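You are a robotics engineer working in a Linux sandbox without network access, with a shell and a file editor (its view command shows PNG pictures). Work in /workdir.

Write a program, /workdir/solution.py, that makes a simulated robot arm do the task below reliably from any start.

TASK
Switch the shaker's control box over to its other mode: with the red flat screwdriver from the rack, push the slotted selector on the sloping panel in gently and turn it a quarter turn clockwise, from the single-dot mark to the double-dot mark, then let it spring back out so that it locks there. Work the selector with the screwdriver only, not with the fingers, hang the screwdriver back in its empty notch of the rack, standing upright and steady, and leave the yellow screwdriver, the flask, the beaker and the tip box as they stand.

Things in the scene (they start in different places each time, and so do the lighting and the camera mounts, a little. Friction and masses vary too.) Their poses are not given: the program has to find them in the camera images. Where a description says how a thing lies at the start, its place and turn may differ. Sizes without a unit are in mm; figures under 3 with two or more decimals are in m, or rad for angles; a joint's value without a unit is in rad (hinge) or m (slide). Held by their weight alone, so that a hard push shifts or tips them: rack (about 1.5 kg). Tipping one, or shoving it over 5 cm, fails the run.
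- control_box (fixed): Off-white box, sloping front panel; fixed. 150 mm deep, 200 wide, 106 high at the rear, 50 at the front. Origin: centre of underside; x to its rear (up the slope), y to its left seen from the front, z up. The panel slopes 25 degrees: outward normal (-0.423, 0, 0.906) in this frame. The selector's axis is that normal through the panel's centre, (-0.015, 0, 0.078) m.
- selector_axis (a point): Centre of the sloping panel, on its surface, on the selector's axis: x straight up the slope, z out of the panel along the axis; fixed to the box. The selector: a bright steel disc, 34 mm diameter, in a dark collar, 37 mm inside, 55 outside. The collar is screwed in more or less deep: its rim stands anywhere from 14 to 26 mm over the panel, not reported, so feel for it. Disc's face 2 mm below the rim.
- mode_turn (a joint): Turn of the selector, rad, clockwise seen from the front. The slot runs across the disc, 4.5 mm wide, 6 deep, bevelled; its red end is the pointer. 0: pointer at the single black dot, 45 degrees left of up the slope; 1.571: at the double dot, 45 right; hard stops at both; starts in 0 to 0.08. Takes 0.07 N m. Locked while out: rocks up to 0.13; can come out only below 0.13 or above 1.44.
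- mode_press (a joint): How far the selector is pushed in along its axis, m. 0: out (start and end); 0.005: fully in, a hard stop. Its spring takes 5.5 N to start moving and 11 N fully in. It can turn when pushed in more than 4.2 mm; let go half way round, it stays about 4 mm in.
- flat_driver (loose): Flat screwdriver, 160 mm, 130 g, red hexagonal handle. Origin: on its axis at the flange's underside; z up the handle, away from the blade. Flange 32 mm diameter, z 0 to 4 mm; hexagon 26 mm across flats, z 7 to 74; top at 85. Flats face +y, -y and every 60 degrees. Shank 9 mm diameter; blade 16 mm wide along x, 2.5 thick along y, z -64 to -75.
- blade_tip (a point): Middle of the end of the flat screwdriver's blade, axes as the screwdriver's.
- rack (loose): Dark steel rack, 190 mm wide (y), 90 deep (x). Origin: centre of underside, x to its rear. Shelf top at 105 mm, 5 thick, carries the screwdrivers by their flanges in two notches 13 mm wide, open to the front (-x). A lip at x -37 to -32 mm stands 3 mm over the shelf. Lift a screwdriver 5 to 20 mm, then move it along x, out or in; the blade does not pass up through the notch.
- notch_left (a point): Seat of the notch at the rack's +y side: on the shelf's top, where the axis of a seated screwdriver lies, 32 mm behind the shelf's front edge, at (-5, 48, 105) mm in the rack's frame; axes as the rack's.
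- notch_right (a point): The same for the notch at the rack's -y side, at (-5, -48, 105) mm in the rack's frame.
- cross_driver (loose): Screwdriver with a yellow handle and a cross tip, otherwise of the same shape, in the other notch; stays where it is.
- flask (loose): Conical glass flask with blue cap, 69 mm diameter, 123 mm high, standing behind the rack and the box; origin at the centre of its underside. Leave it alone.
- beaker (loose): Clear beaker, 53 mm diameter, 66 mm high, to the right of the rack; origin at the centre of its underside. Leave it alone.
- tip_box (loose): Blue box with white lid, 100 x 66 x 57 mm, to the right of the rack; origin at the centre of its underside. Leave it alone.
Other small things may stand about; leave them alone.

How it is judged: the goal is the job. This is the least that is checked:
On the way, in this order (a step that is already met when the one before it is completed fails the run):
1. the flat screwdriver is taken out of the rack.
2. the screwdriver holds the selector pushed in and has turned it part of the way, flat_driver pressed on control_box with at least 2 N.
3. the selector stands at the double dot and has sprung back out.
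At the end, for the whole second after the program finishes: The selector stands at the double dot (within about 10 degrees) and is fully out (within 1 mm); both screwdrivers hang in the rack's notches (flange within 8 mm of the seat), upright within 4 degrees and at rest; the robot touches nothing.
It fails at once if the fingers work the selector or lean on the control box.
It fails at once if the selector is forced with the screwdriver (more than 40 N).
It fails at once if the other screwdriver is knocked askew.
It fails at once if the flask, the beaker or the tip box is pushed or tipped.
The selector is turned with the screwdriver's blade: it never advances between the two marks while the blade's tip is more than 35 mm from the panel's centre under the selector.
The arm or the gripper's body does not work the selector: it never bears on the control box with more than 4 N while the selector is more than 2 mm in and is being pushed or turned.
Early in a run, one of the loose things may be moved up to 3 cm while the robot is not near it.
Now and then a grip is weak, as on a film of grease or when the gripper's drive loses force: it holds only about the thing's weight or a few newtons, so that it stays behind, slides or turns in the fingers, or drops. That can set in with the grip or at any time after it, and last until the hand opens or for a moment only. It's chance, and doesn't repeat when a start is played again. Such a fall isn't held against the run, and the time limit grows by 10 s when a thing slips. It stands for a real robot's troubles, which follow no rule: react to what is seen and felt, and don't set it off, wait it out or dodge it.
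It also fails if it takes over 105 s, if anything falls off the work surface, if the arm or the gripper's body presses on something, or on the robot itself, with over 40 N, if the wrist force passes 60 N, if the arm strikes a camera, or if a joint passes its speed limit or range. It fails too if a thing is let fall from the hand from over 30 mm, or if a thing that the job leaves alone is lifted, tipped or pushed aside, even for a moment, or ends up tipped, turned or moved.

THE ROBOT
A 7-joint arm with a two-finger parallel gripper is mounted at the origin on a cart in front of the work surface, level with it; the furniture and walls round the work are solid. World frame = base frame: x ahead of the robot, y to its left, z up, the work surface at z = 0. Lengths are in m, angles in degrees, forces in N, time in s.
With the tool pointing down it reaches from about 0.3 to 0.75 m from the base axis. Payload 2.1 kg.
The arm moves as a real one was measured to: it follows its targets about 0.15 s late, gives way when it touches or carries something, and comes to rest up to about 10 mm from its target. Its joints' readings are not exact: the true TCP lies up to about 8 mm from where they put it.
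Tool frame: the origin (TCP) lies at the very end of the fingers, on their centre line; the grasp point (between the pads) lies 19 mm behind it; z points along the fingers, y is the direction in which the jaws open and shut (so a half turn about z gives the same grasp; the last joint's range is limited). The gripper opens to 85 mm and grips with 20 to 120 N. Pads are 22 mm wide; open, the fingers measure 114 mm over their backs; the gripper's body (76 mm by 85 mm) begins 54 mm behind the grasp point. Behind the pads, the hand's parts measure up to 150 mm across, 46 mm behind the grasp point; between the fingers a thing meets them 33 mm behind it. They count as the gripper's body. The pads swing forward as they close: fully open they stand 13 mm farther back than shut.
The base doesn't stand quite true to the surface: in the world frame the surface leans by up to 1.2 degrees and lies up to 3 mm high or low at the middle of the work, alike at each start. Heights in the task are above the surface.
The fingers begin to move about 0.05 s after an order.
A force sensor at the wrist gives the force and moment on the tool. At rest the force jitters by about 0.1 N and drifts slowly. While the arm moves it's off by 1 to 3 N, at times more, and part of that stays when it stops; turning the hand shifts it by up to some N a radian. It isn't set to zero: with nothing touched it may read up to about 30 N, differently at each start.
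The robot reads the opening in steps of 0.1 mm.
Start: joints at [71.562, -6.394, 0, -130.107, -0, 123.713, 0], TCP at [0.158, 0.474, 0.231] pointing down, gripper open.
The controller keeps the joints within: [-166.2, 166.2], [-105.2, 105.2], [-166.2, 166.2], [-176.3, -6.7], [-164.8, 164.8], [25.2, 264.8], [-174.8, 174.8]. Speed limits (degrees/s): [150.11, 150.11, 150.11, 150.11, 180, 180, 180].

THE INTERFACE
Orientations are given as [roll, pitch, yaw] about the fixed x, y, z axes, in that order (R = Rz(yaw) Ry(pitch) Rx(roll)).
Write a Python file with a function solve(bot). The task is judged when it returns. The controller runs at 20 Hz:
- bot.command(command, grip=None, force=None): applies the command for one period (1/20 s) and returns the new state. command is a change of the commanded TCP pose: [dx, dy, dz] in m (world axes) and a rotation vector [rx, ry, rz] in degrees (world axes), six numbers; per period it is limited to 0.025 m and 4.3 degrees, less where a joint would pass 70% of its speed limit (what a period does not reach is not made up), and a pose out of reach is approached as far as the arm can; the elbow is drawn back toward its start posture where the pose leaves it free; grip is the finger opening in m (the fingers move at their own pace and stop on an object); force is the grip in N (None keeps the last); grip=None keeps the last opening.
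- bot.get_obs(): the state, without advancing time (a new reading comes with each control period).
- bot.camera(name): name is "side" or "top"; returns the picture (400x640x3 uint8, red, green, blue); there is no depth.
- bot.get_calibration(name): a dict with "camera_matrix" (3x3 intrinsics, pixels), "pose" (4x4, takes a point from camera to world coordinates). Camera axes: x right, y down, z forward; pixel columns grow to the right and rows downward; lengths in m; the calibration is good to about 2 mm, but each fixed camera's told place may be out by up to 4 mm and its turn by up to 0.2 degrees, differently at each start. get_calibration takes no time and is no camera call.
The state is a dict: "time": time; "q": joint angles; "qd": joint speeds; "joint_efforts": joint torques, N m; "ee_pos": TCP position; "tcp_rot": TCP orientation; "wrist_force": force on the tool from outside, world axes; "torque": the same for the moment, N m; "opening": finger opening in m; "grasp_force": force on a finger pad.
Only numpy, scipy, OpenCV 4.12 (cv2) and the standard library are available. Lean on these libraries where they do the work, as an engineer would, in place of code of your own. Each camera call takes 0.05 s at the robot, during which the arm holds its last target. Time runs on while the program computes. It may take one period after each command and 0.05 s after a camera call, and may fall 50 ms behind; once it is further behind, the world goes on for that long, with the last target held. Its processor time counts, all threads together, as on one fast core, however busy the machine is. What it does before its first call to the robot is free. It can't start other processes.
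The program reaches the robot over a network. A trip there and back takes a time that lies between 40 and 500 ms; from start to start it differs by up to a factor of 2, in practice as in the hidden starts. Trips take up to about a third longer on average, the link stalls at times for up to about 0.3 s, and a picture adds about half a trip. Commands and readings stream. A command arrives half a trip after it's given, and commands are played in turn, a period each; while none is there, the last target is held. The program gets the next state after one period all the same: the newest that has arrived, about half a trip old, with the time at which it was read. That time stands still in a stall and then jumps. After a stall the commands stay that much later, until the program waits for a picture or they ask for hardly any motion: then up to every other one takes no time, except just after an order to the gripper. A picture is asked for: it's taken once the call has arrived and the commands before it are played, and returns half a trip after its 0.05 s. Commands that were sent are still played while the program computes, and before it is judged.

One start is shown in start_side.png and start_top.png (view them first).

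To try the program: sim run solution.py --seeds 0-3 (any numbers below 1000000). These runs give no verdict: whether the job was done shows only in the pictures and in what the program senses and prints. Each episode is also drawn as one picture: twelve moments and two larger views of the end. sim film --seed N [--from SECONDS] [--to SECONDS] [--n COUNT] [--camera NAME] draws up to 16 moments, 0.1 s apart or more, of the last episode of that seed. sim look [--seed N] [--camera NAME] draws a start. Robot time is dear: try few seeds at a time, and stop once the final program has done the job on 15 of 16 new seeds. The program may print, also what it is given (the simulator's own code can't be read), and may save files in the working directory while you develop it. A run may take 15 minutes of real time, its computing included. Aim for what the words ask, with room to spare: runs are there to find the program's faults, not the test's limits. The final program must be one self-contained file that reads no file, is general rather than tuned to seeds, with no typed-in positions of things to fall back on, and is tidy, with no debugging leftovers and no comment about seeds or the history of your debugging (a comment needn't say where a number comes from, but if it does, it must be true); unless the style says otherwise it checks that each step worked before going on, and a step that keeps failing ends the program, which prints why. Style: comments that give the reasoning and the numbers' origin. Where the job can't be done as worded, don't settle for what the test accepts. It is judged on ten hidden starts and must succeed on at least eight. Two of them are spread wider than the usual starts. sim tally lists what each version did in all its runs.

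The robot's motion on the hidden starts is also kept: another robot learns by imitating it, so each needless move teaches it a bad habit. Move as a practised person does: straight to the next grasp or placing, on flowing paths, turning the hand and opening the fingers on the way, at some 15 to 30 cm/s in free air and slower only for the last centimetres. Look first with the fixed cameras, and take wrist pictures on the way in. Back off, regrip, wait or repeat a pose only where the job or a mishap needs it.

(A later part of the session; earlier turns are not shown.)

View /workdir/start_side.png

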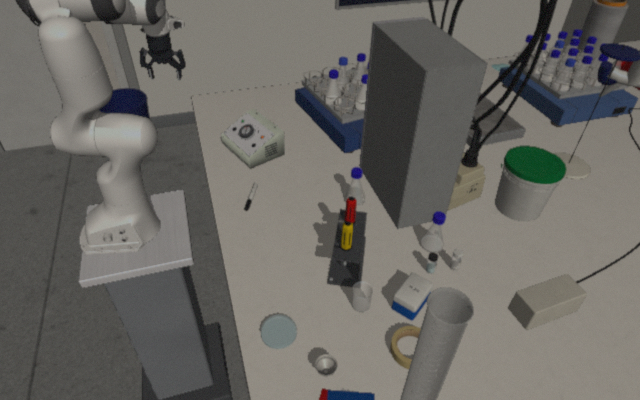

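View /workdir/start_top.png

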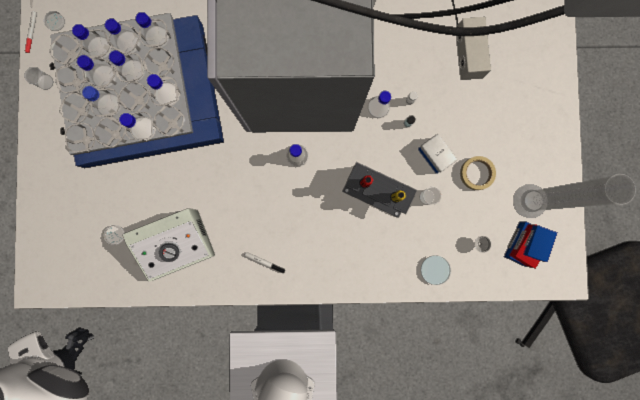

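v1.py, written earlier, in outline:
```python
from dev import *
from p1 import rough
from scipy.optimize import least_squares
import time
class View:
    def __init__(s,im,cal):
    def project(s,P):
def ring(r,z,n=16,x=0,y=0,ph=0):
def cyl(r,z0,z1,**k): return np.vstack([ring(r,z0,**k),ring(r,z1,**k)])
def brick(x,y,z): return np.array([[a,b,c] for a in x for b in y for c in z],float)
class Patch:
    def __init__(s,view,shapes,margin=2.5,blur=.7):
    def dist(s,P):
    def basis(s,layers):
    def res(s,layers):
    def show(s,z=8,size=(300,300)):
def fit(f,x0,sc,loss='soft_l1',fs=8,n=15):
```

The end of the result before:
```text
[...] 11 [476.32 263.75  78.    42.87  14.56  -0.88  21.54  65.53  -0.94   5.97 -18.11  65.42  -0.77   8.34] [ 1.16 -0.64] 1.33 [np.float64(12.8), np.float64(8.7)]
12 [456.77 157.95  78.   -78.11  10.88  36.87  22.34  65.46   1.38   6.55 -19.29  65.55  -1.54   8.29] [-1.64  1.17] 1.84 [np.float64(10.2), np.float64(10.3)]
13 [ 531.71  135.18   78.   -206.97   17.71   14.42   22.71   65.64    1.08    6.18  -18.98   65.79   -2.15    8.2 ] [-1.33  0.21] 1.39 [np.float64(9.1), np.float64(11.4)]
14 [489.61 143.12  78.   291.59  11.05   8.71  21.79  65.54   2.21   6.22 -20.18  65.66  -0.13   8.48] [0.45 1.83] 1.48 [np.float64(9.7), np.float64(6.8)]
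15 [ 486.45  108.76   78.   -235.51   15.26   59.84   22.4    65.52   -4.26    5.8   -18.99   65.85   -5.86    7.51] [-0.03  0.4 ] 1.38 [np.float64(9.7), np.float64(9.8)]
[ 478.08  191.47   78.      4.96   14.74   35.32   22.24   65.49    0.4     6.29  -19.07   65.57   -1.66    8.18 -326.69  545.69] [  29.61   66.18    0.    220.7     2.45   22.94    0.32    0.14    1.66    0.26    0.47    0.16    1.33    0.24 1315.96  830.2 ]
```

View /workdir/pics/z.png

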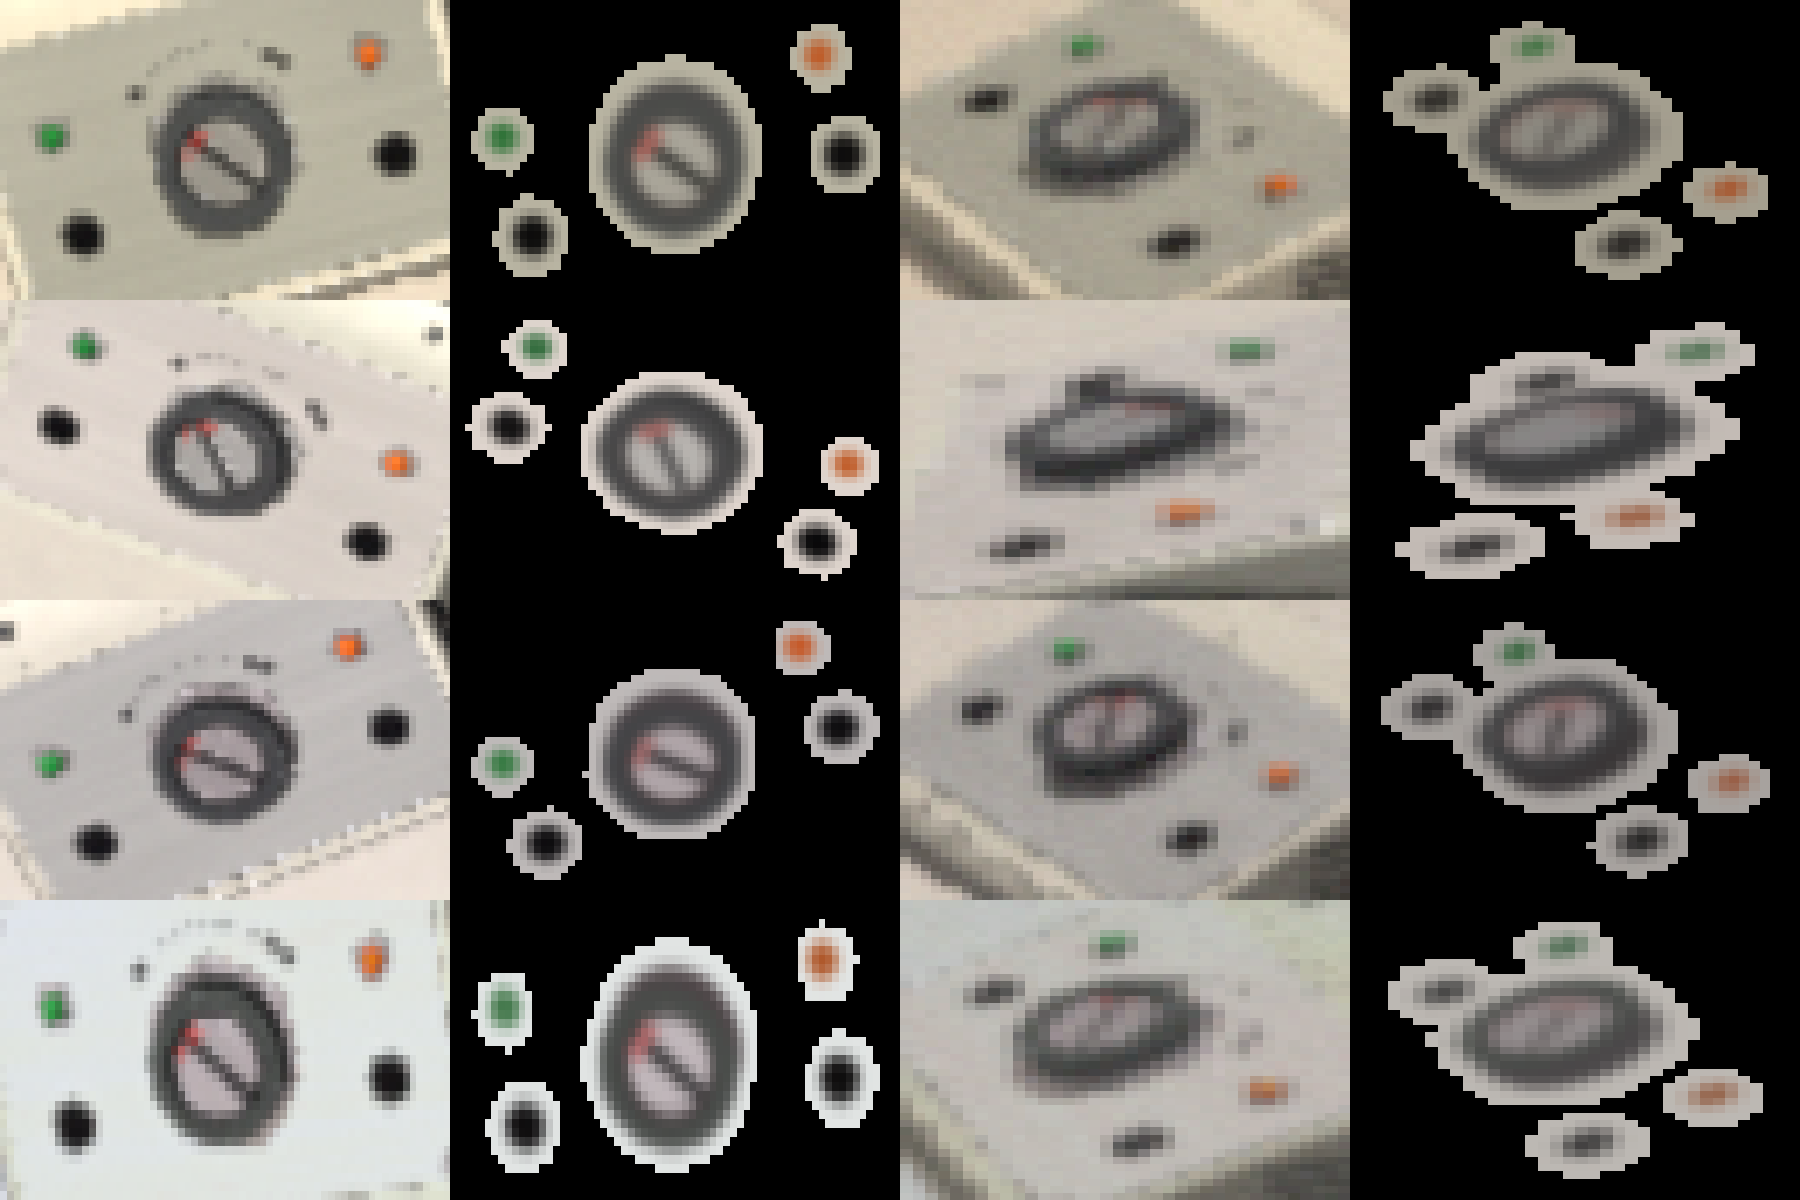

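```bash
cd /workdir; cat > c2.py <<'E'
from v1 import *
def drv(p,eye):
    x,y,z,yaw,zc,rc,rt,zs0,zs1,ws,rh=p[:11]
    R=Rot.from_euler('z',yaw).as_matrix(); o=np.array([x,y,z]); e=(eye-o)@R
    L=[cyl(.016,0,.004)]
    L.append(np.vstack([cyl(rh,.007,.074,n=6),ring(rt,zc,12)]))
    st=[]
    for k in range(6):
        a=np.radians(30+60*k); S=Rot.from_euler('z',a).as_matrix()
        if (e-[0,0,.04])@S[:,0]>.013:
            L.append(brick((rh*.866,),(-rh/2,rh/2),(.007,.074))@S.T); st.append(brick((rh*.866,),(-ws,ws),(zs0,zs1))@S.T)
    T=lambda l:l@R.T+o
    L=[T(l) for l in L]
    if st: L.append([T(s) for s in st])
    L.append(T(cyl(rc,zc,.085,n=12)))
    return L
flat=lambda L:[q for l in L for q in (l if isinstance(l,list) else [l])]
if __name__=='__main__':
  rows=[];X=[]
  for i in range(16):
    d=load(i); V=views(d); A,Y=rough(d)[0][0]; v=(A-Y)*np.sign((A-Y)[1]); ry=np.arctan2(-v[0],v[1])
    out=[];sh=[]
    for k,v in enumerate(V):
        p=np.array([A[0],A[1],.105,ry,.082,.0075,.011,.018,.064,.0015,.015]); 
        def run(p,free,P):
            p0=p.copy()
            def f(u):
                q=p0.copy(); q[free]=u; return P.res(drv(q,v.eye))
            sc=np.array([.002,.002,.002,.2]+[.002]*7)
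            p0[free],c=fit(f,p0[free],sc[free]); return p0,c
        P=Patch(v,flat(drv(p,v.eye)),margin=3,blur=(.55,.8)[k]); p,c=run(p,[0,1],P)
        P=Patch(v,flat(drv(p,v.eye)),margin=1.5,blur=(.55,.8)[k])
        cs=[]
        for a in range(-30,30,5):
            q=p.copy(); q[3]=ry+np.radians(a); cs.append(np.sum(np.sqrt(64+P.res(drv(q,v.eye))**2)))
        p[3]=ry+np.radians(range(-30,30,5)[np.argmin(cs)])
        p,c=run(p,[0,1,3],P); out.append(p); print(i,k,'xy',p[:2]*1000,'yaw %.1f'%np.degrees(p[3]-ry),(np.array(cs)-min(cs)).round())
        p,c=run(p,[0,1,3,4,5,6,7,8,9,10],P); X.append(p); sh+=P.show(size=(200,300) if k else (300,300))
    if i<10: rows.append(sh)
  X=np.array(X); print(np.median(X[::2],0)*1000,np.median(X[1::2],0)*1000); save('z',[rows[2*i]+rows[2*i+1] for i in range(5)])
E
OMP_NUM_THREADS=1 python3 c2.py
```

View /workdir/pics/z.png

```text
0 0 xy [ 555.38 -119.45] yaw 4.5 [471. 520. 454. 340. 227. 147. 104.   0.  58. 199. 304. 305.]
0 1 xy [ 559.51 -126.44] yaw 16.8 [ 944.  812.  827.  683.  506.  229.    0.   69.  402.  135. 1129.  871.]
1 0 xy [ 526.16 -233.28] yaw -21.0 [186.  39.   0.  91. 472. 562. 603. 653. 630. 625. 544. 322.]
1 1 xy [ 520.61 -233.02] yaw -22.3 [  0.   1.  99. 259. 268. 262. 168. 253. 275.  51.  64.  68.]
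2 0 xy [ 490.5  -167.73] yaw 9.1 [248. 258. 291. 383. 273. 199. 112.  82.   0.  83.  84. 158.]
2 1 xy [ 492.81 -164.65] yaw 2.5 [150. 176. 279. 315. 255. 144.   0.  10.  82. 225.  98.  91.]
3 0 xy [ 426.85 -160.8 ] yaw 0.3 [777. 715. 620. 325. 111.  57.   0. 155. 475. 591. 731. 800.]
3 1 xy [ 428.23 -167.5 ] yaw -6.4 [303.  76. 493. 294.  33.   0.  94. 188. 363. 379. 350. 327.]
4 0 xy [ 474.06 -118.3 ] yaw -10.0 [200.  94. 114.  96.   0. 114.  20. 182. 191. 182. 148. 223.]
4 1 xy [ 472.39 -114.45] yaw 7.8 [422. 625. 687. 557. 313. 110.   0.   7. 133. 489. 375. 366.]
5 0 xy [ 498.21 -302.77] yaw 16.5 [292. 401. 570. 640. 585. 397. 369. 252. 191. 120.   0.  97.]
5 1 xy [ 499.78 -294.65] yaw 20.4 [163. 315. 668. 552. 557. 633. 626. 579. 224.  62.   0. 153.]
6 0 xy [ 454.61 -128.5 ] yaw 0.8 [164. 207. 165.  87.  69.  25.   0.  34. 106. 159. 158. 152.]
6 1 xy [ 458.77 -119.51] yaw -24.9 [186.   0.  56. 164. 265. 221.  62.  80. 196. 341. 441. 364.]
7 0 xy [447.29 -25.76] yaw 21.9 [111. 184. 272. 310. 358. 214. 119. 393. 163.  97.   0.  23.]
7 1 xy [452.44 -17.75] yaw -33.2 [   0.  591. 2107. 2869. 8016. 6373. 5486. 4216. 2485. 1205.  594.  367.]
8 0 xy [ 614.76 -236.74] yaw -8.8 [489. 385. 146. 170.   0.  88.  97. 183. 355. 424. 564. 539.]
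8 1 xy [ 605.18 -232.42] yaw -10.4 [347. 258. 213. 102.   0.  71. 251. 436. 501. 542. 491. 419.]
9 0 xy [ 611.25 -337.16] yaw 20.5 [256. 480. 654. 788. 816. 721. 577. 496. 331. 126.   0.  76.]
9 1 xy [ 615.78 -332.76] yaw -37.3 [  0.  16. 168. 402. 585. 638. 683. 646. 666. 675. 332. 132.]
10 0 xy [ 550.64 -110.01] yaw -20.2 [ 37.  12.   0.  20. 142. 166.  70.  69. 125. 108. 101.  33.]
10 1 xy [ 548.7  -110.41] yaw 7.7 [157. 221. 219. 181. 104. 169. 144.   0.  17. 108. 150. 117.]
11 0 xy [ 444.07 -222.88] yaw 5.7 [502. 466. 425. 385. 315. 169.  26.   0. 465. 551. 566. 566.]
11 1 xy [ 446.31 -219.66] yaw -0.6 [5947. 6494. 7216. 7277. 7353. 7274.    0. 3827. 4256. 4629. 4419. 4855.]
12 0 xy [ 396.53 -139.51] yaw -1.9 [466. 440. 476. 363. 211.   0. 179. 105. 146. 260. 382. 457.]
12 1 xy [ 401.83 -134.  ] yaw -24.9 [2052.    0. 6579. 5198. 3741. 2262. 1214.  602.  451.  175.  256. 1491.]
13 0 xy [ 494.54 -104.05] yaw -8.2 [185. 167. 111.  40.   0.   5.  30.  88. 160. 243. 203. 189.]
13 1 xy [ 493.02 -104.46] yaw -11.2 [619. 478. 285.  33.   0.  64.  21.  54. 239. 182. 769. 709.]
14 0 xy [564.55 -73.87] yaw -13.9 [203. 140. 123.   0.  94. 280. 277. 271. 227. 196. 139. 141.]
14 1 xy [561.52 -84.95] yaw 22.9 [210. 260. 234. 247. 215. 306. 400. 449. 378. 136.   0.  10.]
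15 0 xy [ 455.59 -179.55] yaw 3.9 [249. 211. 141. 102.  52.  12.  15.   0.  47. 106. 184. 208.]
15 1 xy [ 456.9  -174.96] yaw 25.1 [227. 133. 381. 501. 555. 467. 396. 431. 396. 300. 130.   0.]
[ 492.56 -149.95  105.   -174.76   81.05    7.9    11.      4.35   86.53    2.71   14.62] [ 493.11 -149.65  105.   -213.11   86.65    7.11    7.9    18.16   64.67    2.03   15.21]
```

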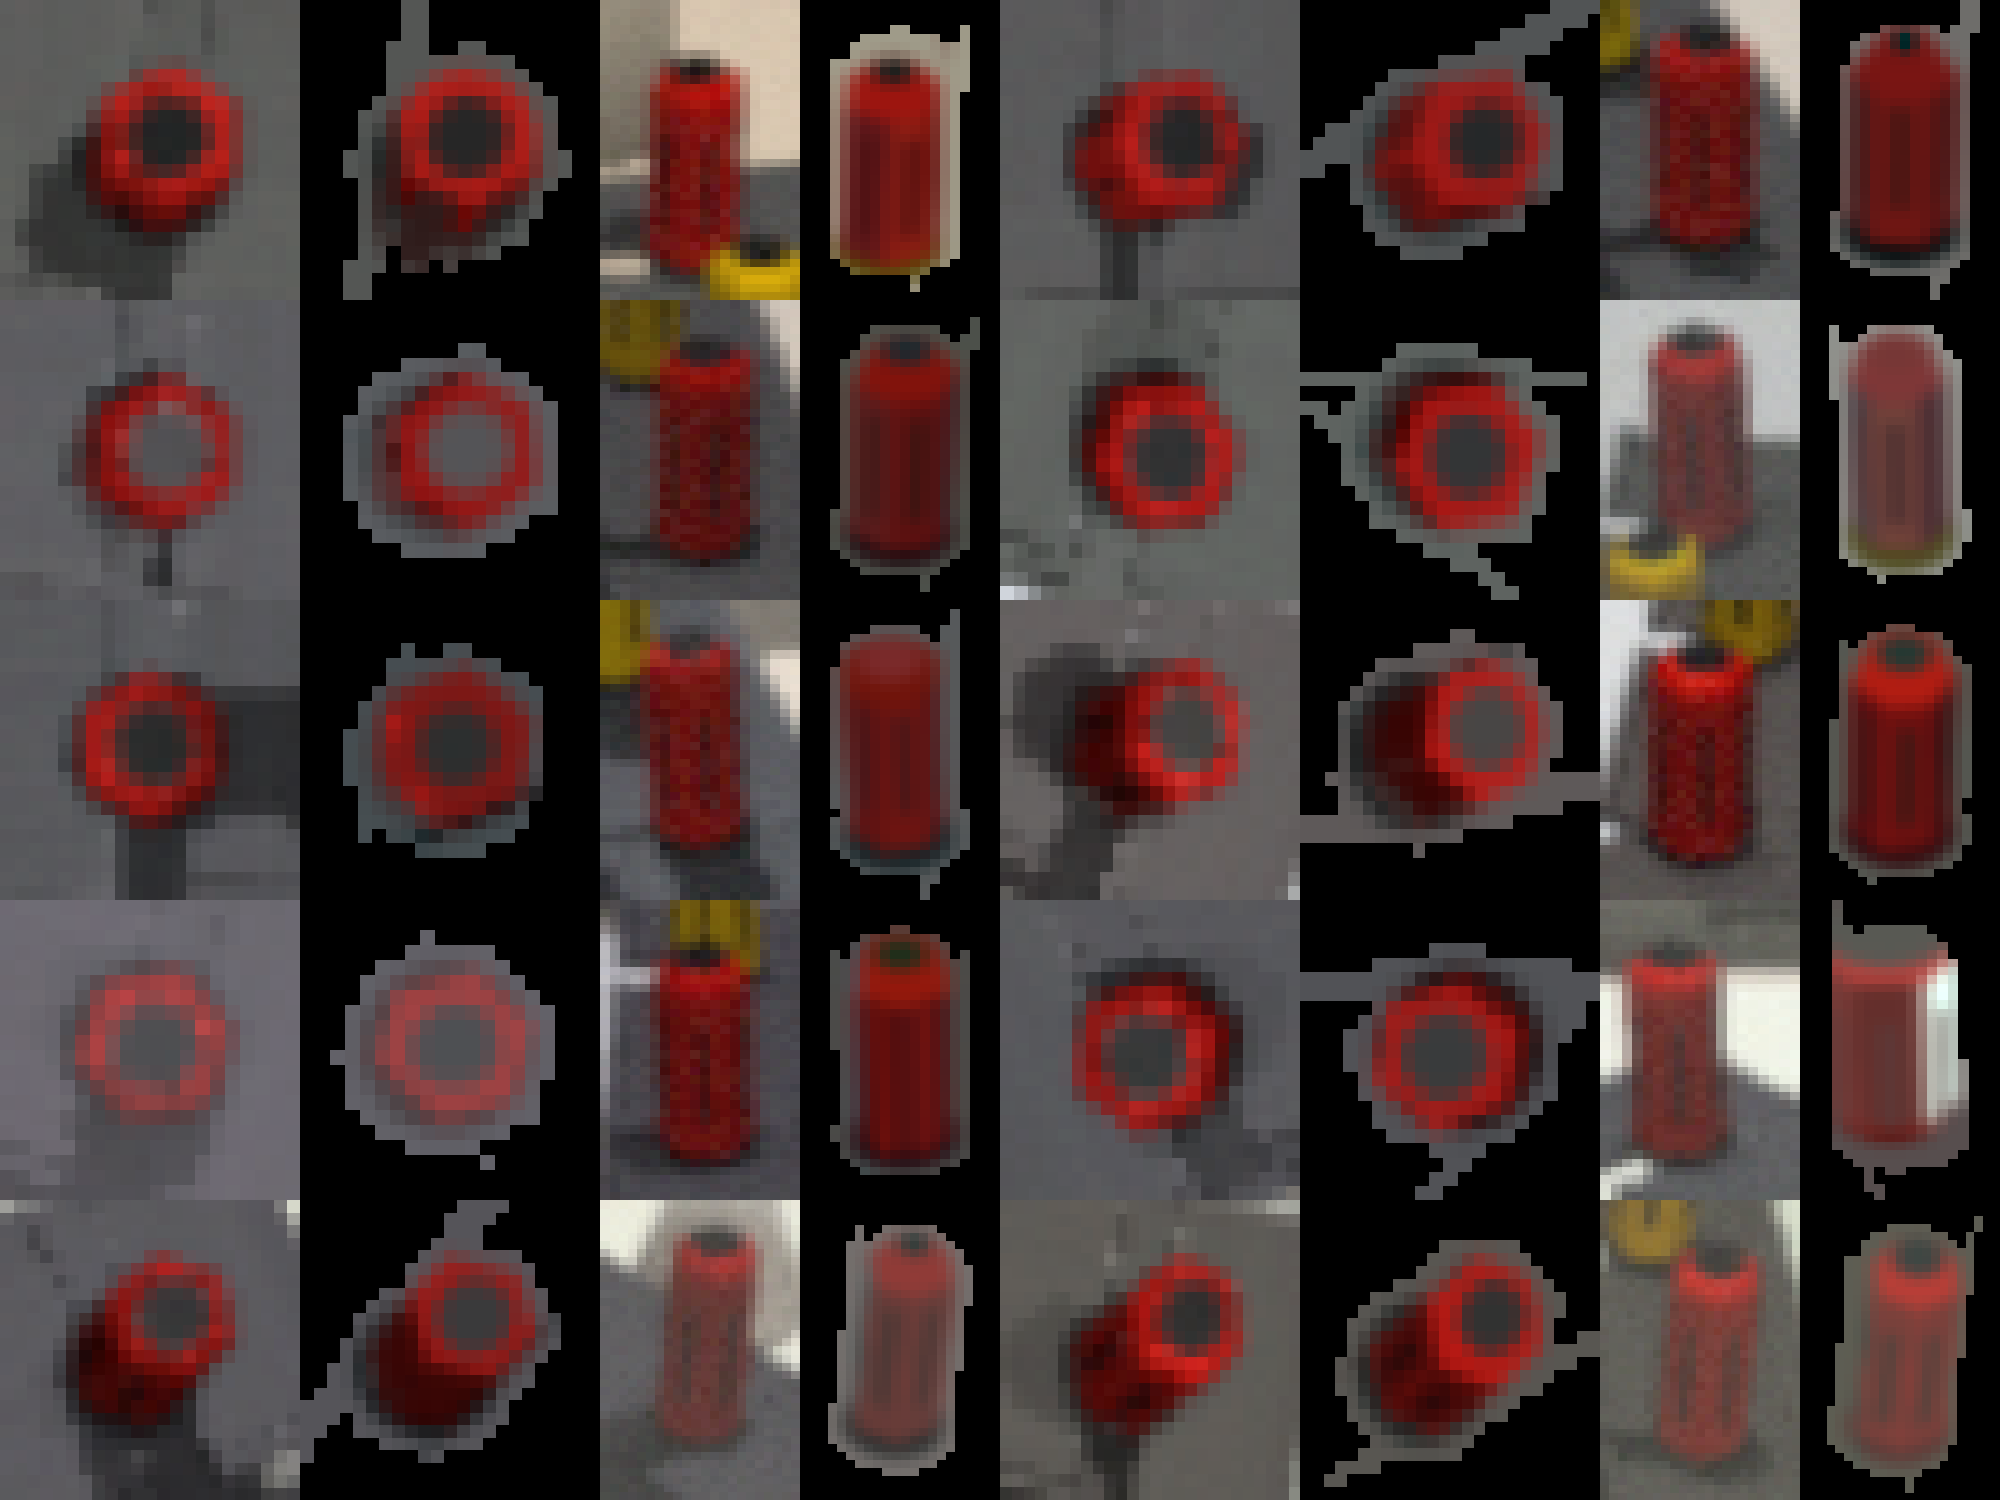

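```bash
cd /workdir; cat >> v1.py <<'E'
SS=8
class Patch:
    def __init__(s,view,layers,im=None,margin=2,blur=.7):
        s.v=view; s.blur=blur; uv=view.project(np.vstack([p for L in layers for p in L]))
        lo=np.maximum(np.floor(uv.min(0)-margin-2),0).astype(int); hi=np.minimum(np.ceil(uv.max(0)+margin+3),[640,400]).astype(int)
        im=view.im if im is None else im
        s.sl=np.s_[lo[1]:hi[1],lo[0]:hi[0]]; s.im=im[s.sl]; s.lo=lo; s.h,s.w=s.im.shape[:2]
        m=np.uint8(s.cover(layers)[...,0]<.9)
        s.mask=cv2.dilate(m,cv2.getStructuringElement(cv2.MORPH_ELLIPSE,(2*margin+1,)*2))>0
    def cover(s,layers):
        cv=np.zeros((s.h*SS,s.w*SS),np.uint8); U=[np.zeros((s.h,s.w),np.uint8)]
        for L in layers[::-1]:
            for P in L:
                cv2.fillConvexPoly(cv,cv2.convexHull(np.int32(((s.v.project(P)-s.lo+.5)*SS-.5)*16)),255,shift=4)
            U.append(cv2.resize(cv,(s.w,s.h),interpolation=cv2.INTER_AREA))
        U.append(np.full((s.h,s.w),255,np.uint8))
        return cv2.GaussianBlur(np.diff(np.dstack(U),axis=2)[...,::-1]/np.float32(255),(5,5),s.blur)
    def res(s,layers):
        A=s.cover(layers)[s.mask]; s.y=s.im[s.mask]
        s.col=np.linalg.solve(A.T@A+1e-2*np.eye(A.shape[1]),A.T@s.y); s.pred=A@s.col
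        return (s.pred-s.y).ravel()
    def show(s,size=(300,300)):
        p=np.zeros_like(s.im); p[s.mask]=s.pred
        f=lambda i:i if i.ndim==3 else np.dstack([i*1.5]*3)
        return [cv2.resize(np.uint8(np.clip(f(i)*1.2,0,255)),size,interpolation=cv2.INTER_NEAREST) for i in (s.im,p)]
def fit(f,x0,sc,loss='soft_l1',fs=8,n=12):
    x0=np.array(x0,float); sc=np.array(sc,float)
    r=least_squares(lambda u:f(x0+(u-10)*sc),np.full(len(x0),10.),diff_step=.03,loss=loss,f_scale=fs,max_nfev=n,xtol=1e-3,ftol=1e-3)
    f(x0+(r.x-10)*sc)
    return x0+(r.x-10)*sc,r.cost
def redness(v):
    w=np.median(v.im[200:300,230:420].reshape(-1,3),0); n=v.im*(w.mean()/w)
    r,g,b=n.transpose(2,0,1)
    return np.maximum(r-g-np.maximum(g-b,0),0)
E
cat > c2.py <<'E'
from v1 import *
def drv(p,eye,mode):
    x,y,z,yaw,zc,rc,rt,zs0,zs1,ws,rh=p[:11]
    R=Rot.from_euler('z',yaw).as_matrix(); o=np.array([x,y,z]); e=(eye-o)@R
    L=[[cyl(rh,.007,.074,n=6),cyl(.013,.004,.007)],[np.vstack([ring(rh,.074,n=6),ring(rt,zc,12)])]]
    st=[]
    for k in range(6):
        a=np.radians(30+60*k); S=Rot.from_euler('z',a).as_matrix()
        if (e-[0,0,.04])@S[:,0]>.013:
            st.append(brick((rh*.866,),(-ws,ws),(zs0,zs1))@S.T)
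    L.append(st+[cyl(rc,zc,.085,n=12)])
    if mode: L[-1]=st; L.append([cyl(rc,zc,.085,n=12)])
    return [[q@R.T+o for q in l] for l in L]
if __name__=='__main__':
  rows=[];X=[];E=[]
  for i in range(16):
    d=load(i); V=views(d); A,Y=rough(d)[0][0]; v=(A-Y)*np.sign((A-Y)[1]); ry=np.arctan2(-v[0],v[1])
    out=[];sh=[]
    for k,v in enumerate(V):
        red=redness(v)
        p=np.array([A[0],A[1],.105,ry,.083,.0077,.010,.018,.064,.0015,.015]); 
        def run(p,free,P):
            p0=p.copy()
            def f(u):
                q=p0.copy(); q[free]=u; return P.res(drv(q,v.eye,1))
            sc=np.array([.002,.002,.002,.2]+[.002]*7)
            p0[free],c=fit(f,p0[free],sc[free]); return p0,c
        P=Patch(v,drv(p,v.eye,1),red,margin=4,blur=(.6,.8)[k]); p,c=run(p,[0,1],P)
        P=Patch(v,drv(p,v.eye,1),red,margin=2,blur=(.6,.8)[k])
        cs=[]
        for a in range(-30,30,5):
            q=p.copy(); q[3]=ry+np.radians(a); cs.append(np.sum(np.sqrt(64+P.res(drv(q,v.eye,1))**2)))
        z=-np.sum(cs*np.exp(6j*np.radians(np.arange(-30,30,5))))/6
        p[3]=ry+np.angle(z)/6
        print(i,k,'xy',p[:2]*1000,'yaw %.1f amp %.0f'%(np.degrees(p[3]-ry),abs(z)),(np.array(cs)-min(cs)).round()); E.append(z)
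        p,c=run(p,[0,1,3,4,5,6,7,8,9,10],P); X.append(p); sh+=P.show(size=(200,300) if k else (300,300))
    if i<10: rows.append(sh)
  E=np.array(E); print(np.degrees(np.angle(E[::2]/E[1::2]))/6)
  X=np.array(X); print(np.median(X[::2],0)*1000,np.median(X[1::2],0)*1000); save('z',[rows[2*i]+rows[2*i+1] for i in range(5)])
E
OMP_NUM_THREADS=1 python3 c2.py
```

View /workdir/pics/z.png

```text
0 0 xy [ 555.23 -119.72] yaw 3.9 amp 123 [251. 237. 231. 173. 110.  85.  30.   0.   4.  88. 160. 218.]
0 1 xy [ 562.41 -123.42] yaw 16.9 amp 392 [315. 448. 649. 797. 792. 650. 437. 235.  91.   0.   8. 174.]
1 0 xy [ 526.18 -232.91] yaw -21.4 amp 118 [ 70.   0.   3.  93. 141. 195. 191. 242. 253. 251. 225. 163.]
1 1 xy [ 522.95 -228.14] yaw 18.8 amp 140 [108.  55. 163. 266. 372. 362. 181.  49.   3.   0.  79. 139.]
2 0 xy [ 490.41 -167.38] yaw 3.3 amp 170 [335. 352. 317. 251. 176.  87.  12.   0.  65. 153. 221. 295.]
2 1 xy [ 493.33 -164.2 ] yaw 11.6 amp 270 [330. 431. 521. 556. 498. 345. 127.  18.   0.  40. 153. 255.]
3 0 xy [ 426.91 -160.51] yaw -3.5 amp 161 [309. 253. 198. 126.  61.  12.   0.  47. 164. 236. 295. 335.]
3 1 xy [ 429.97 -159.81] yaw -12.0 amp 111 [115.  97.  75.  62.  16.   0.  40. 135. 239. 269. 228. 163.]
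4 0 xy [ 474.17 -116.65] yaw -0.1 amp 132 [262. 258. 231. 156.  94.  19.   0.  38. 107. 150. 217. 267.]
4 1 xy [ 473.85 -109.13] yaw 11.3 amp 350 [474. 591. 685. 701. 595. 397. 197.  68.   0.   5. 183. 327.]
5 0 xy [ 497.76 -302.99] yaw 15.9 amp 146 [183. 255. 300. 291. 304. 258. 207. 158.  46.   0.  34. 105.]
5 1 xy [ 499.66 -294.58] yaw -29.8 amp 164 [193.  26.   0.  69. 236. 398. 460. 358. 213.  38.  40. 136.]
6 0 xy [ 454.76 -127.94] yaw -1.1 amp 119 [224. 237. 175. 101.  48.   2.   0.  33.  87. 127. 186. 225.]
6 1 xy [ 458.73 -123.2 ] yaw -28.0 amp 207 [  0.  34. 192. 346. 467. 452. 369. 407. 491. 463. 307. 111.]
7 0 xy [447.13 -25.93] yaw 22.3 amp 116 [ 69. 152. 211. 226. 190. 241. 250. 207. 128.  45.   0.  13.]
7 1 xy [444.25 -21.49] yaw -11.6 amp 107 [263. 331. 264. 126.   0.  94. 216. 333. 373. 345. 260. 213.]
8 0 xy [ 615.02 -236.29] yaw -9.8 amp 125 [235. 191. 105.  20.   0.  52. 102. 186. 217. 243. 254. 257.]
8 1 xy [ 608.73 -227.88] yaw -16.8 amp 180 [280. 184.  48.   0.  86. 241. 343. 404. 392. 369. 358. 337.]
9 0 xy [ 606.01 -329.88] yaw 9.8 amp 16 [26. 50. 38. 22.  9. 23. 14. 16.  0.  1.  3. 13.]
9 1 xy [ 616.05 -333.45] yaw 18.9 amp 328 [441. 668. 744. 734. 699. 691. 673. 588. 397. 140.   0. 171.]
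10 0 xy [ 550.24 -110.34] yaw -29.2 amp 84 [  6.   0.  58. 127. 157. 183. 165. 151. 154. 140.  99.  27.]
10 1 xy [ 550.12 -102.19] yaw -14.3 amp 66 [ 18.   0.  57.  93.  65.   9.  20.  79. 157. 199. 199. 103.]
11 0 xy [ 444.49 -222.23] yaw 6.6 amp 88 [173. 170. 230. 224. 174. 102.  28.   0.  53. 121. 151. 145.]
11 1 xy [ 452.83 -213.73] yaw -1.1 amp 255 [511. 514. 485. 385. 241.  87.   0. 113. 269. 445. 555. 545.]
12 0 xy [ 396.77 -139.74] yaw 7.8 amp 121 [218. 240. 244. 224. 182. 108.  44.   0.  23.  51. 102. 161.]
12 1 xy [ 394.15 -137.19] yaw -19.4 amp 183 [150.   2.   0. 141. 258. 332. 305. 312. 366. 463. 467. 353.]
13 0 xy [ 494.27 -104.1 ] yaw -7.5 amp 129 [236. 181. 123.  60.   4.   0.  49. 121. 204. 233. 226. 276.]
13 1 xy [492.34 -97.91] yaw 20.0 amp 246 [ 97. 263. 483. 547. 495. 424. 334. 277. 232. 106.  11.   0.]
14 0 xy [564.1  -74.25] yaw -13.5 amp 103 [200. 139.  45.   0.  27. 117. 176. 197. 206. 213. 220. 242.]
14 1 xy [563.66 -79.89] yaw 7.4 amp 294 [734. 768. 665. 551. 456. 453. 393. 199.   0. 167. 381. 608.]
15 0 xy [ 455.47 -179.81] yaw -0.3 amp 120 [241. 237. 189. 135.  76.  32.   0.  32.  76. 142. 208. 241.]
15 1 xy [ 455.87 -176.55] yaw 27.6 amp 349 [  0. 234. 519. 721. 814. 799. 706. 689. 676. 588. 352.  88.]
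[-13.03  19.74  -8.22   8.53 -11.34 -14.3   26.99 -26.14   7.02  -9.18 -14.84   7.72  27.12 -27.42 -20.88 -27.92]
[ 492.53 -150.27  105.   -203.71   80.8     8.04   10.     16.88   64.95    2.44   13.99] [ 492.49 -148.01  105.     96.92   86.91    7.45    5.76   15.07   67.44    1.99   13.81]
```

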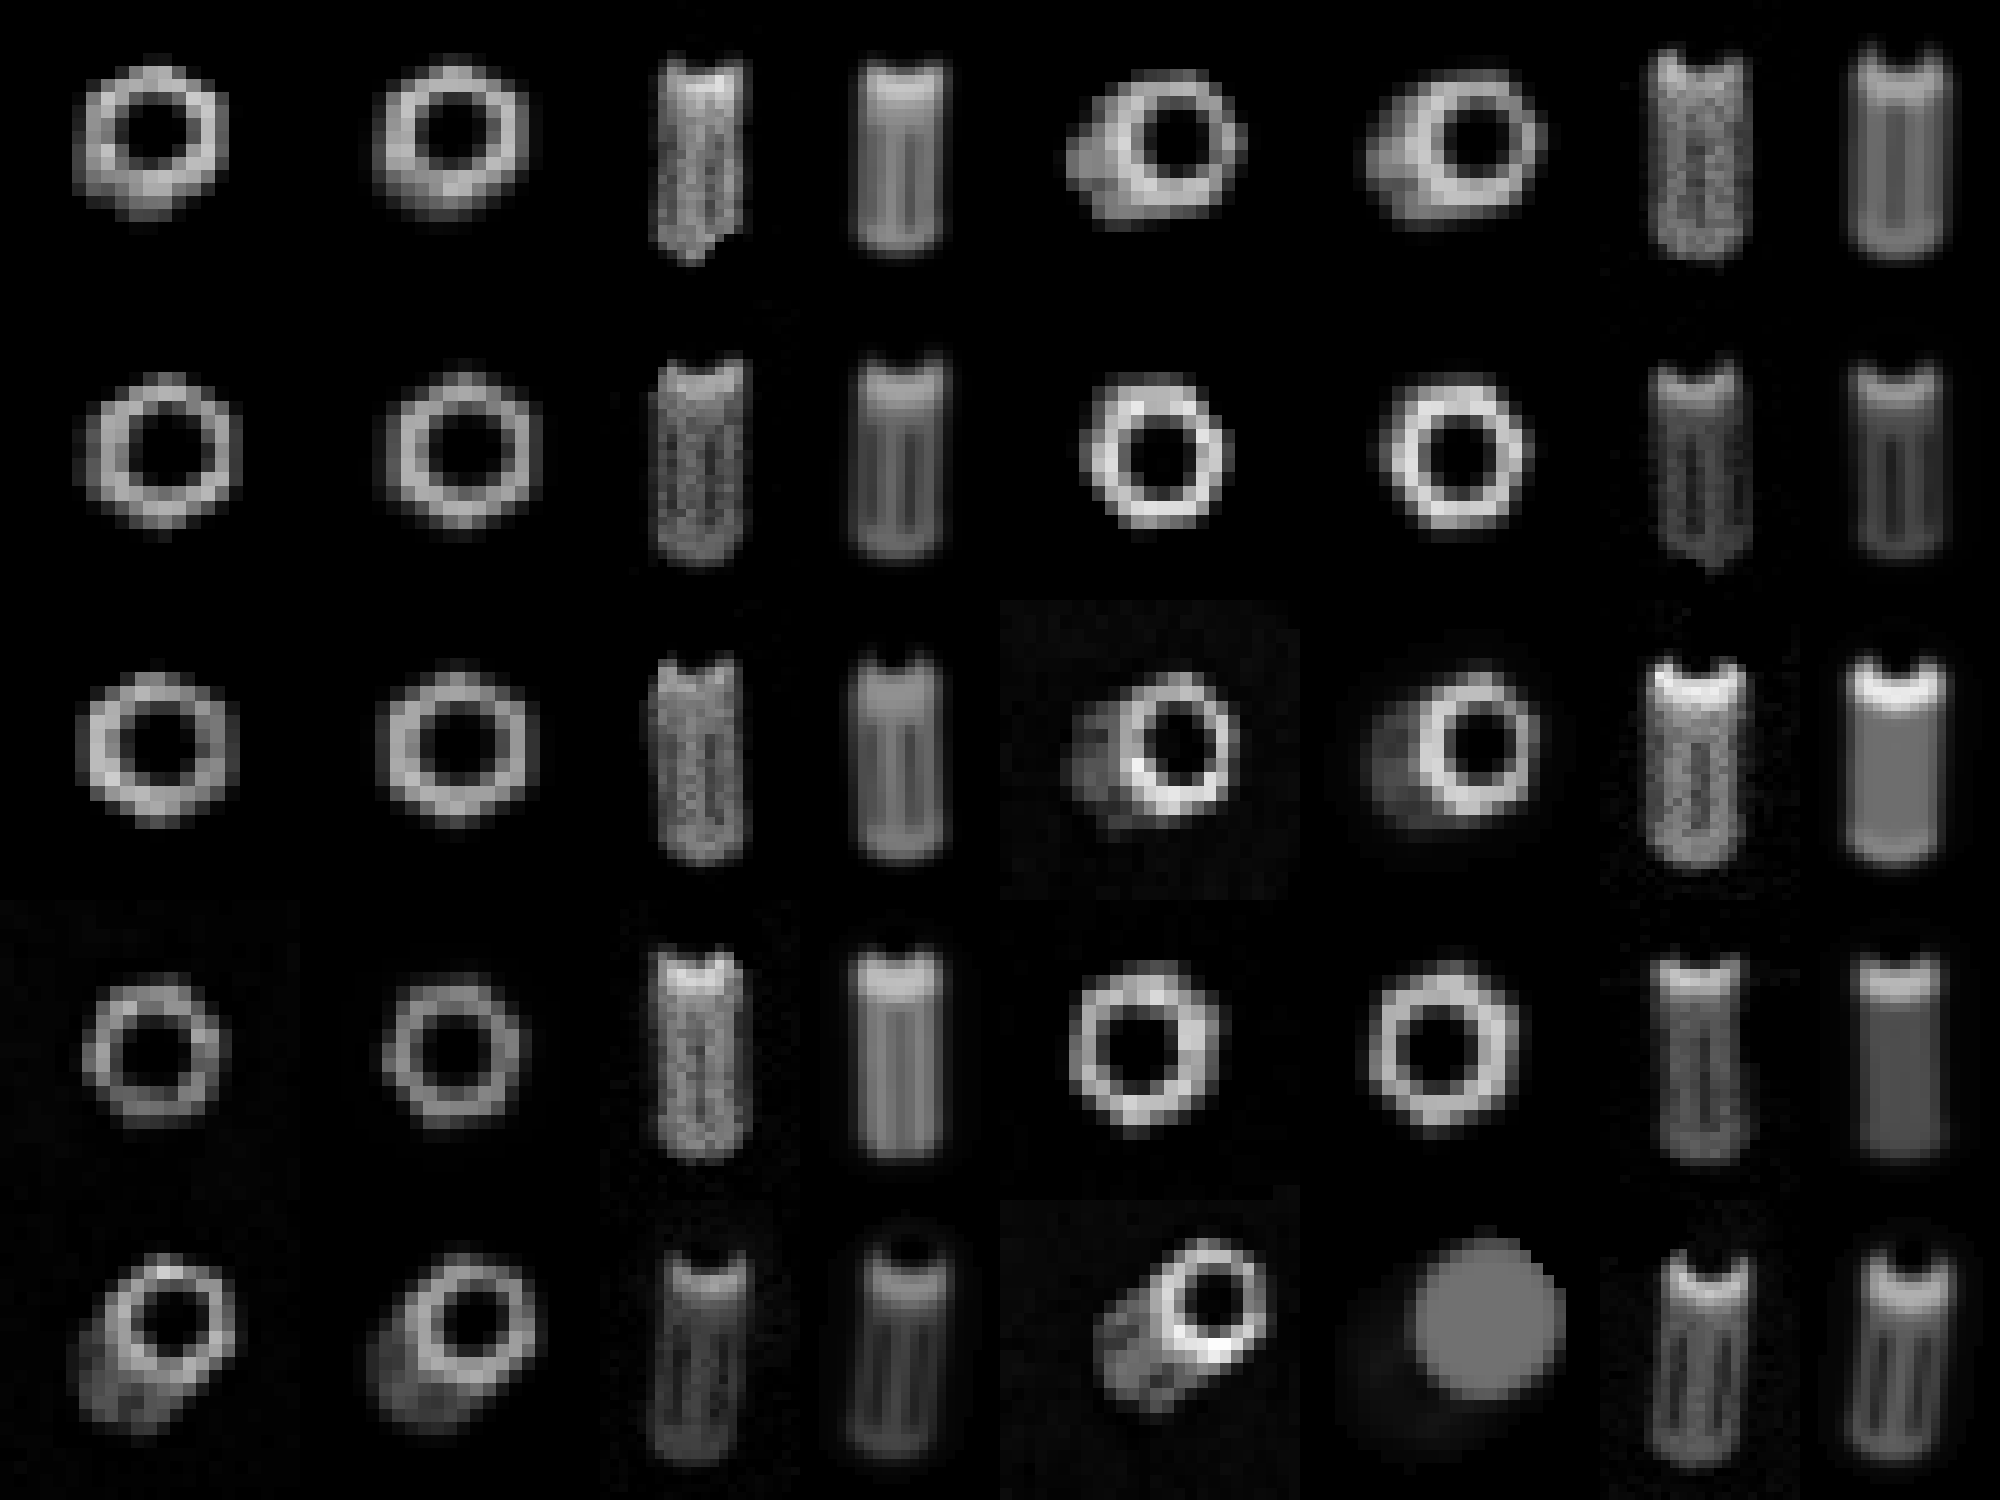

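```bash
cd /workdir; cat > c3.py <<'E'
from v1 import *
from c2 import drv
def res(P,L):
    A=P.cover(L)[P.mask][:,1:3]; P.y=P.im[P.mask]
    P.pred=A@np.linalg.solve(A.T@A+1e-2*np.eye(2),A.T@P.y); return P.pred-P.y
import sys
for G in ([[.082,.0078,.010,.016,.066,.0018,.0145,.55],[.083,.0078,.010,.016,.066,.0015,.014,.7]],):
  rows=[];X=[];E=[]
  for i in range(16):
    d=load(i); V=views(d); A,Y=rough(d)[0][0]; v=(A-Y)*np.sign((A-Y)[1]); ry=np.arctan2(-v[0],v[1])
    sh=[]
    for k,v in enumerate(V):
        red=redness(v)
        p=np.r_[A[0],A[1],.105,ry,G[k]]; 
        def run(p,free,P):
            p0=p.copy()
            def f(u):
                q=p0.copy(); q[free]=u; P.blur=q[11]; return res(P,drv(q,v.eye,1))
            sc=np.array([.002,.002,.002,.2]+[.002]*7+[.2])
            p0[free],c=fit(f,p0[free],sc[free]); return p0,c
        P=Patch(v,drv(p,v.eye,1),red,margin=4); p,c=run(p,[0,1],P)
        P=Patch(v,drv(p,v.eye,1),red,margin=2)
        S=[]
        for a in range(-30,30,10):
            q=p.copy(); q[3]=ry+np.radians(a); S.append(run(q,[0,1,3]+[10]*k,P))
        p=min(S,key=lambda s:s[1])[0]; E.append(p[3]-ry)
        print(i,k,'xy',p[:2]*1000,'yaw %.1f'%(np.degrees(p[3]-ry)),np.degrees([s[0][3]-ry for s in S]).round(),np.round([s[1] for s in S]))
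        p,c=run(p,[0,1,3,4,5,6,7,8,9,10,11],P); X.append(p); sh+=P.show(size=(200,300) if k else (300,300))
    if i<10: rows.append(sh)
  E=np.exp(6j*np.array(E)); print(np.degrees(np.angle(E[::2]/E[1::2]))/6)
  X=np.array(X); print(np.median(X[::2],0)*1000,np.median(X[1::2],0)*1000); save('z',[rows[2*i]+rows[2*i+1] for i in range(5)])
E
OMP_NUM_THREADS=1 python3 c3.py
```

```text
0 0 xy [ 555.48 -119.79] yaw 5.7 [-53.   6.   8.   6.   8.   9.] [4379. 4341. 4270. 4215. 4395. 4375.]
0 1 xy [ 562.   -123.39] yaw 8.0 [-51.   8.   6.   8.   8.   9.] [10043.  9879. 10029.  9915. 10027.  9989.]
1 0 xy [ 526.14 -232.92] yaw -24.0 [-24. -23. -24. -24.  36.  36.] [3578. 3644. 3601. 3501. 3577. 3527.]
1 1 xy [ 523.44 -226.93] yaw -22.8 [-23. -23. -23.   2.  36.  37.] [ 9011.  8975.  8982. 16926.  9031.  9046.]
2 0 xy [ 490.45 -167.53] yaw 3.5 [3. 4. 3. 4. 4. 5.] [2572. 2555. 2567. 2593. 2615. 2624.]
2 1 xy [ 493.16 -163.72] yaw 6.2 [-35.   6.   6.   6.   7.   7.] [12022.  6694.  6694.  6717.  6696.  6708.]
3 0 xy [ 426.89 -160.6 ] yaw -1.5 [-2. -2. -2.  0. -0.  1.] [3400. 3381. 3429. 3496. 3564. 3679.]
3 1 xy [ 429.95 -160.41] yaw -2.7 [-3. -2. -2. -2. -2. -2.] [4173. 4358. 4232. 4343. 4330. 4367.]
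4 0 xy [ 474.3 -116.9] yaw -0.4 [-30.   0.  -1.   1.   1.  -0.] [6284. 3037. 3055. 2938. 2961. 2934.]
4 1 xy [ 473.78 -108.54] yaw 4.9 [-26.   5.   6.   6.   6.   6.] [14551.  6738.  6765.  6748.  6794.  6795.]
5 0 xy [ 497.66 -303.27] yaw 17.1 [-43. -43.  17.  15.  16.  16.] [5333. 5345. 5317. 5452. 5352. 5355.]
5 1 xy [ 499.44 -293.98] yaw 18.0 [-42. -34.  18.  18.  18.  18.] [11777. 15898. 11701. 11681. 11689. 11698.]
6 0 xy [ 454.9  -128.15] yaw -2.3 [-2. -3. -3.  0. -0.  2.] [2339. 2400. 2452. 2486. 2533. 2583.]
6 1 xy [ 459.31 -119.94] yaw 0.7 [ 1. -1.  0.  1.  1. 20.] [10570. 10837. 10732. 10855. 10984. 17498.]
7 0 xy [447.15 -25.96] yaw 23.2 [-36. -35.  -8.  23.  24.  24.] [2940. 2952. 7050. 2836. 2966. 2878.]
7 1 xy [443.93 -21.39] yaw 25.3 [-36. -14. -14.  26.  25.  24.] [5096. 9068. 9051. 5103. 5083. 5115.]
8 0 xy [ 615.26 -236.48] yaw -11.2 [-13. -12. -11. -10.  -9.  49.] [4097. 4066. 4063. 4124. 4172. 4083.]
8 1 xy [ 608.83 -227.94] yaw -14.3 [-15. -15. -14. -15. -14.  45.] [4817. 4838. 4847. 4856. 4799. 4825.]
9 0 xy [ 611.18 -337.45] yaw -39.6 [-38. -40. -10.  20.  20.  20.] [ 5226.  5047. 12242.  5092.  5085.  5060.]
9 1 xy [ 615.96 -333.66] yaw -39.0 [-39. -39.  21.  21.  21.  21.] [6690. 6611. 6650. 6672. 6661. 6658.]
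10 0 xy [ 550.3  -110.39] yaw 33.2 [-27. -27. -27.  33.  34.  33.] [2280. 2285. 2283. 2275. 2305. 2275.]
10 1 xy [ 550.53 -101.07] yaw -26.6 [-27. -28. -27.   0.  33.  33.] [2435. 2422. 2415. 6363. 2421. 2439.]
11 0 xy [ 444.53 -222.42] yaw 4.8 [-30.   5.   3.   5.   7.   5.] [10617.  5806.  5884.  5757.  5850.  5851.]
11 1 xy [ 452.95 -213.07] yaw 1.3 [1. 1. 1. 1. 2. 1.] [3675. 3654. 3675. 3671. 3745. 3723.]
12 0 xy [ 396.72 -139.92] yaw 7.5 [-52.   8.   8.   8.   8.   7.] [2790. 2774. 2782. 2740. 2782. 2736.]
12 1 xy [ 393.63 -137.09] yaw 8.0 [-51.   8.   8.   8.   8.   8.] [9966. 9832. 9866. 9924. 9881. 9929.]
13 0 xy [ 494.37 -104.19] yaw -8.5 [-8. -9. -6. -7. -5. 20.] [1975. 1953. 2040. 1970. 2096. 4720.]
13 1 xy [492.6  -97.93] yaw -4.8 [-3. -4. -5. -5. -5. 24.] [13031. 13054. 12938. 12826. 12816. 19745.]
14 0 xy [564.21 -74.31] yaw -15.0 [-15. -14. -15. -13. -13.  46.] [5174. 5254. 5274. 5391. 5426. 5331.]
14 1 xy [563.9  -78.23] yaw 50.2 [-10. -10. -10. -10. -10.  50.] [8347. 8364. 8340. 8302. 8341. 8255.]
15 0 xy [ 455.51 -179.96] yaw 0.4 [-1.  0. -1. -0.  1.  0.] [2685. 2617. 2677. 2695. 2658. 2651.]
15 1 xy [ 455.75 -176.72] yaw 1.1 [1. 1. 1. 1. 1. 0.] [10474. 10377. 10479. 10456. 10388. 10460.]
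[-2.34 -1.18 -2.72  1.18 -5.38 -0.85 -2.96 -2.18  3.1  -0.56 -0.15  3.53 -0.53 -3.69 -5.15 -0.72]
[ 492.49 -150.44  105.   -205.27   80.28    7.92    9.93   12.77   65.91    0.87   14.18  534.87] [ 493.   -146.74  105.   -187.78   83.81    7.67    8.77   14.31   61.83    1.4    13.23  747.42]
```

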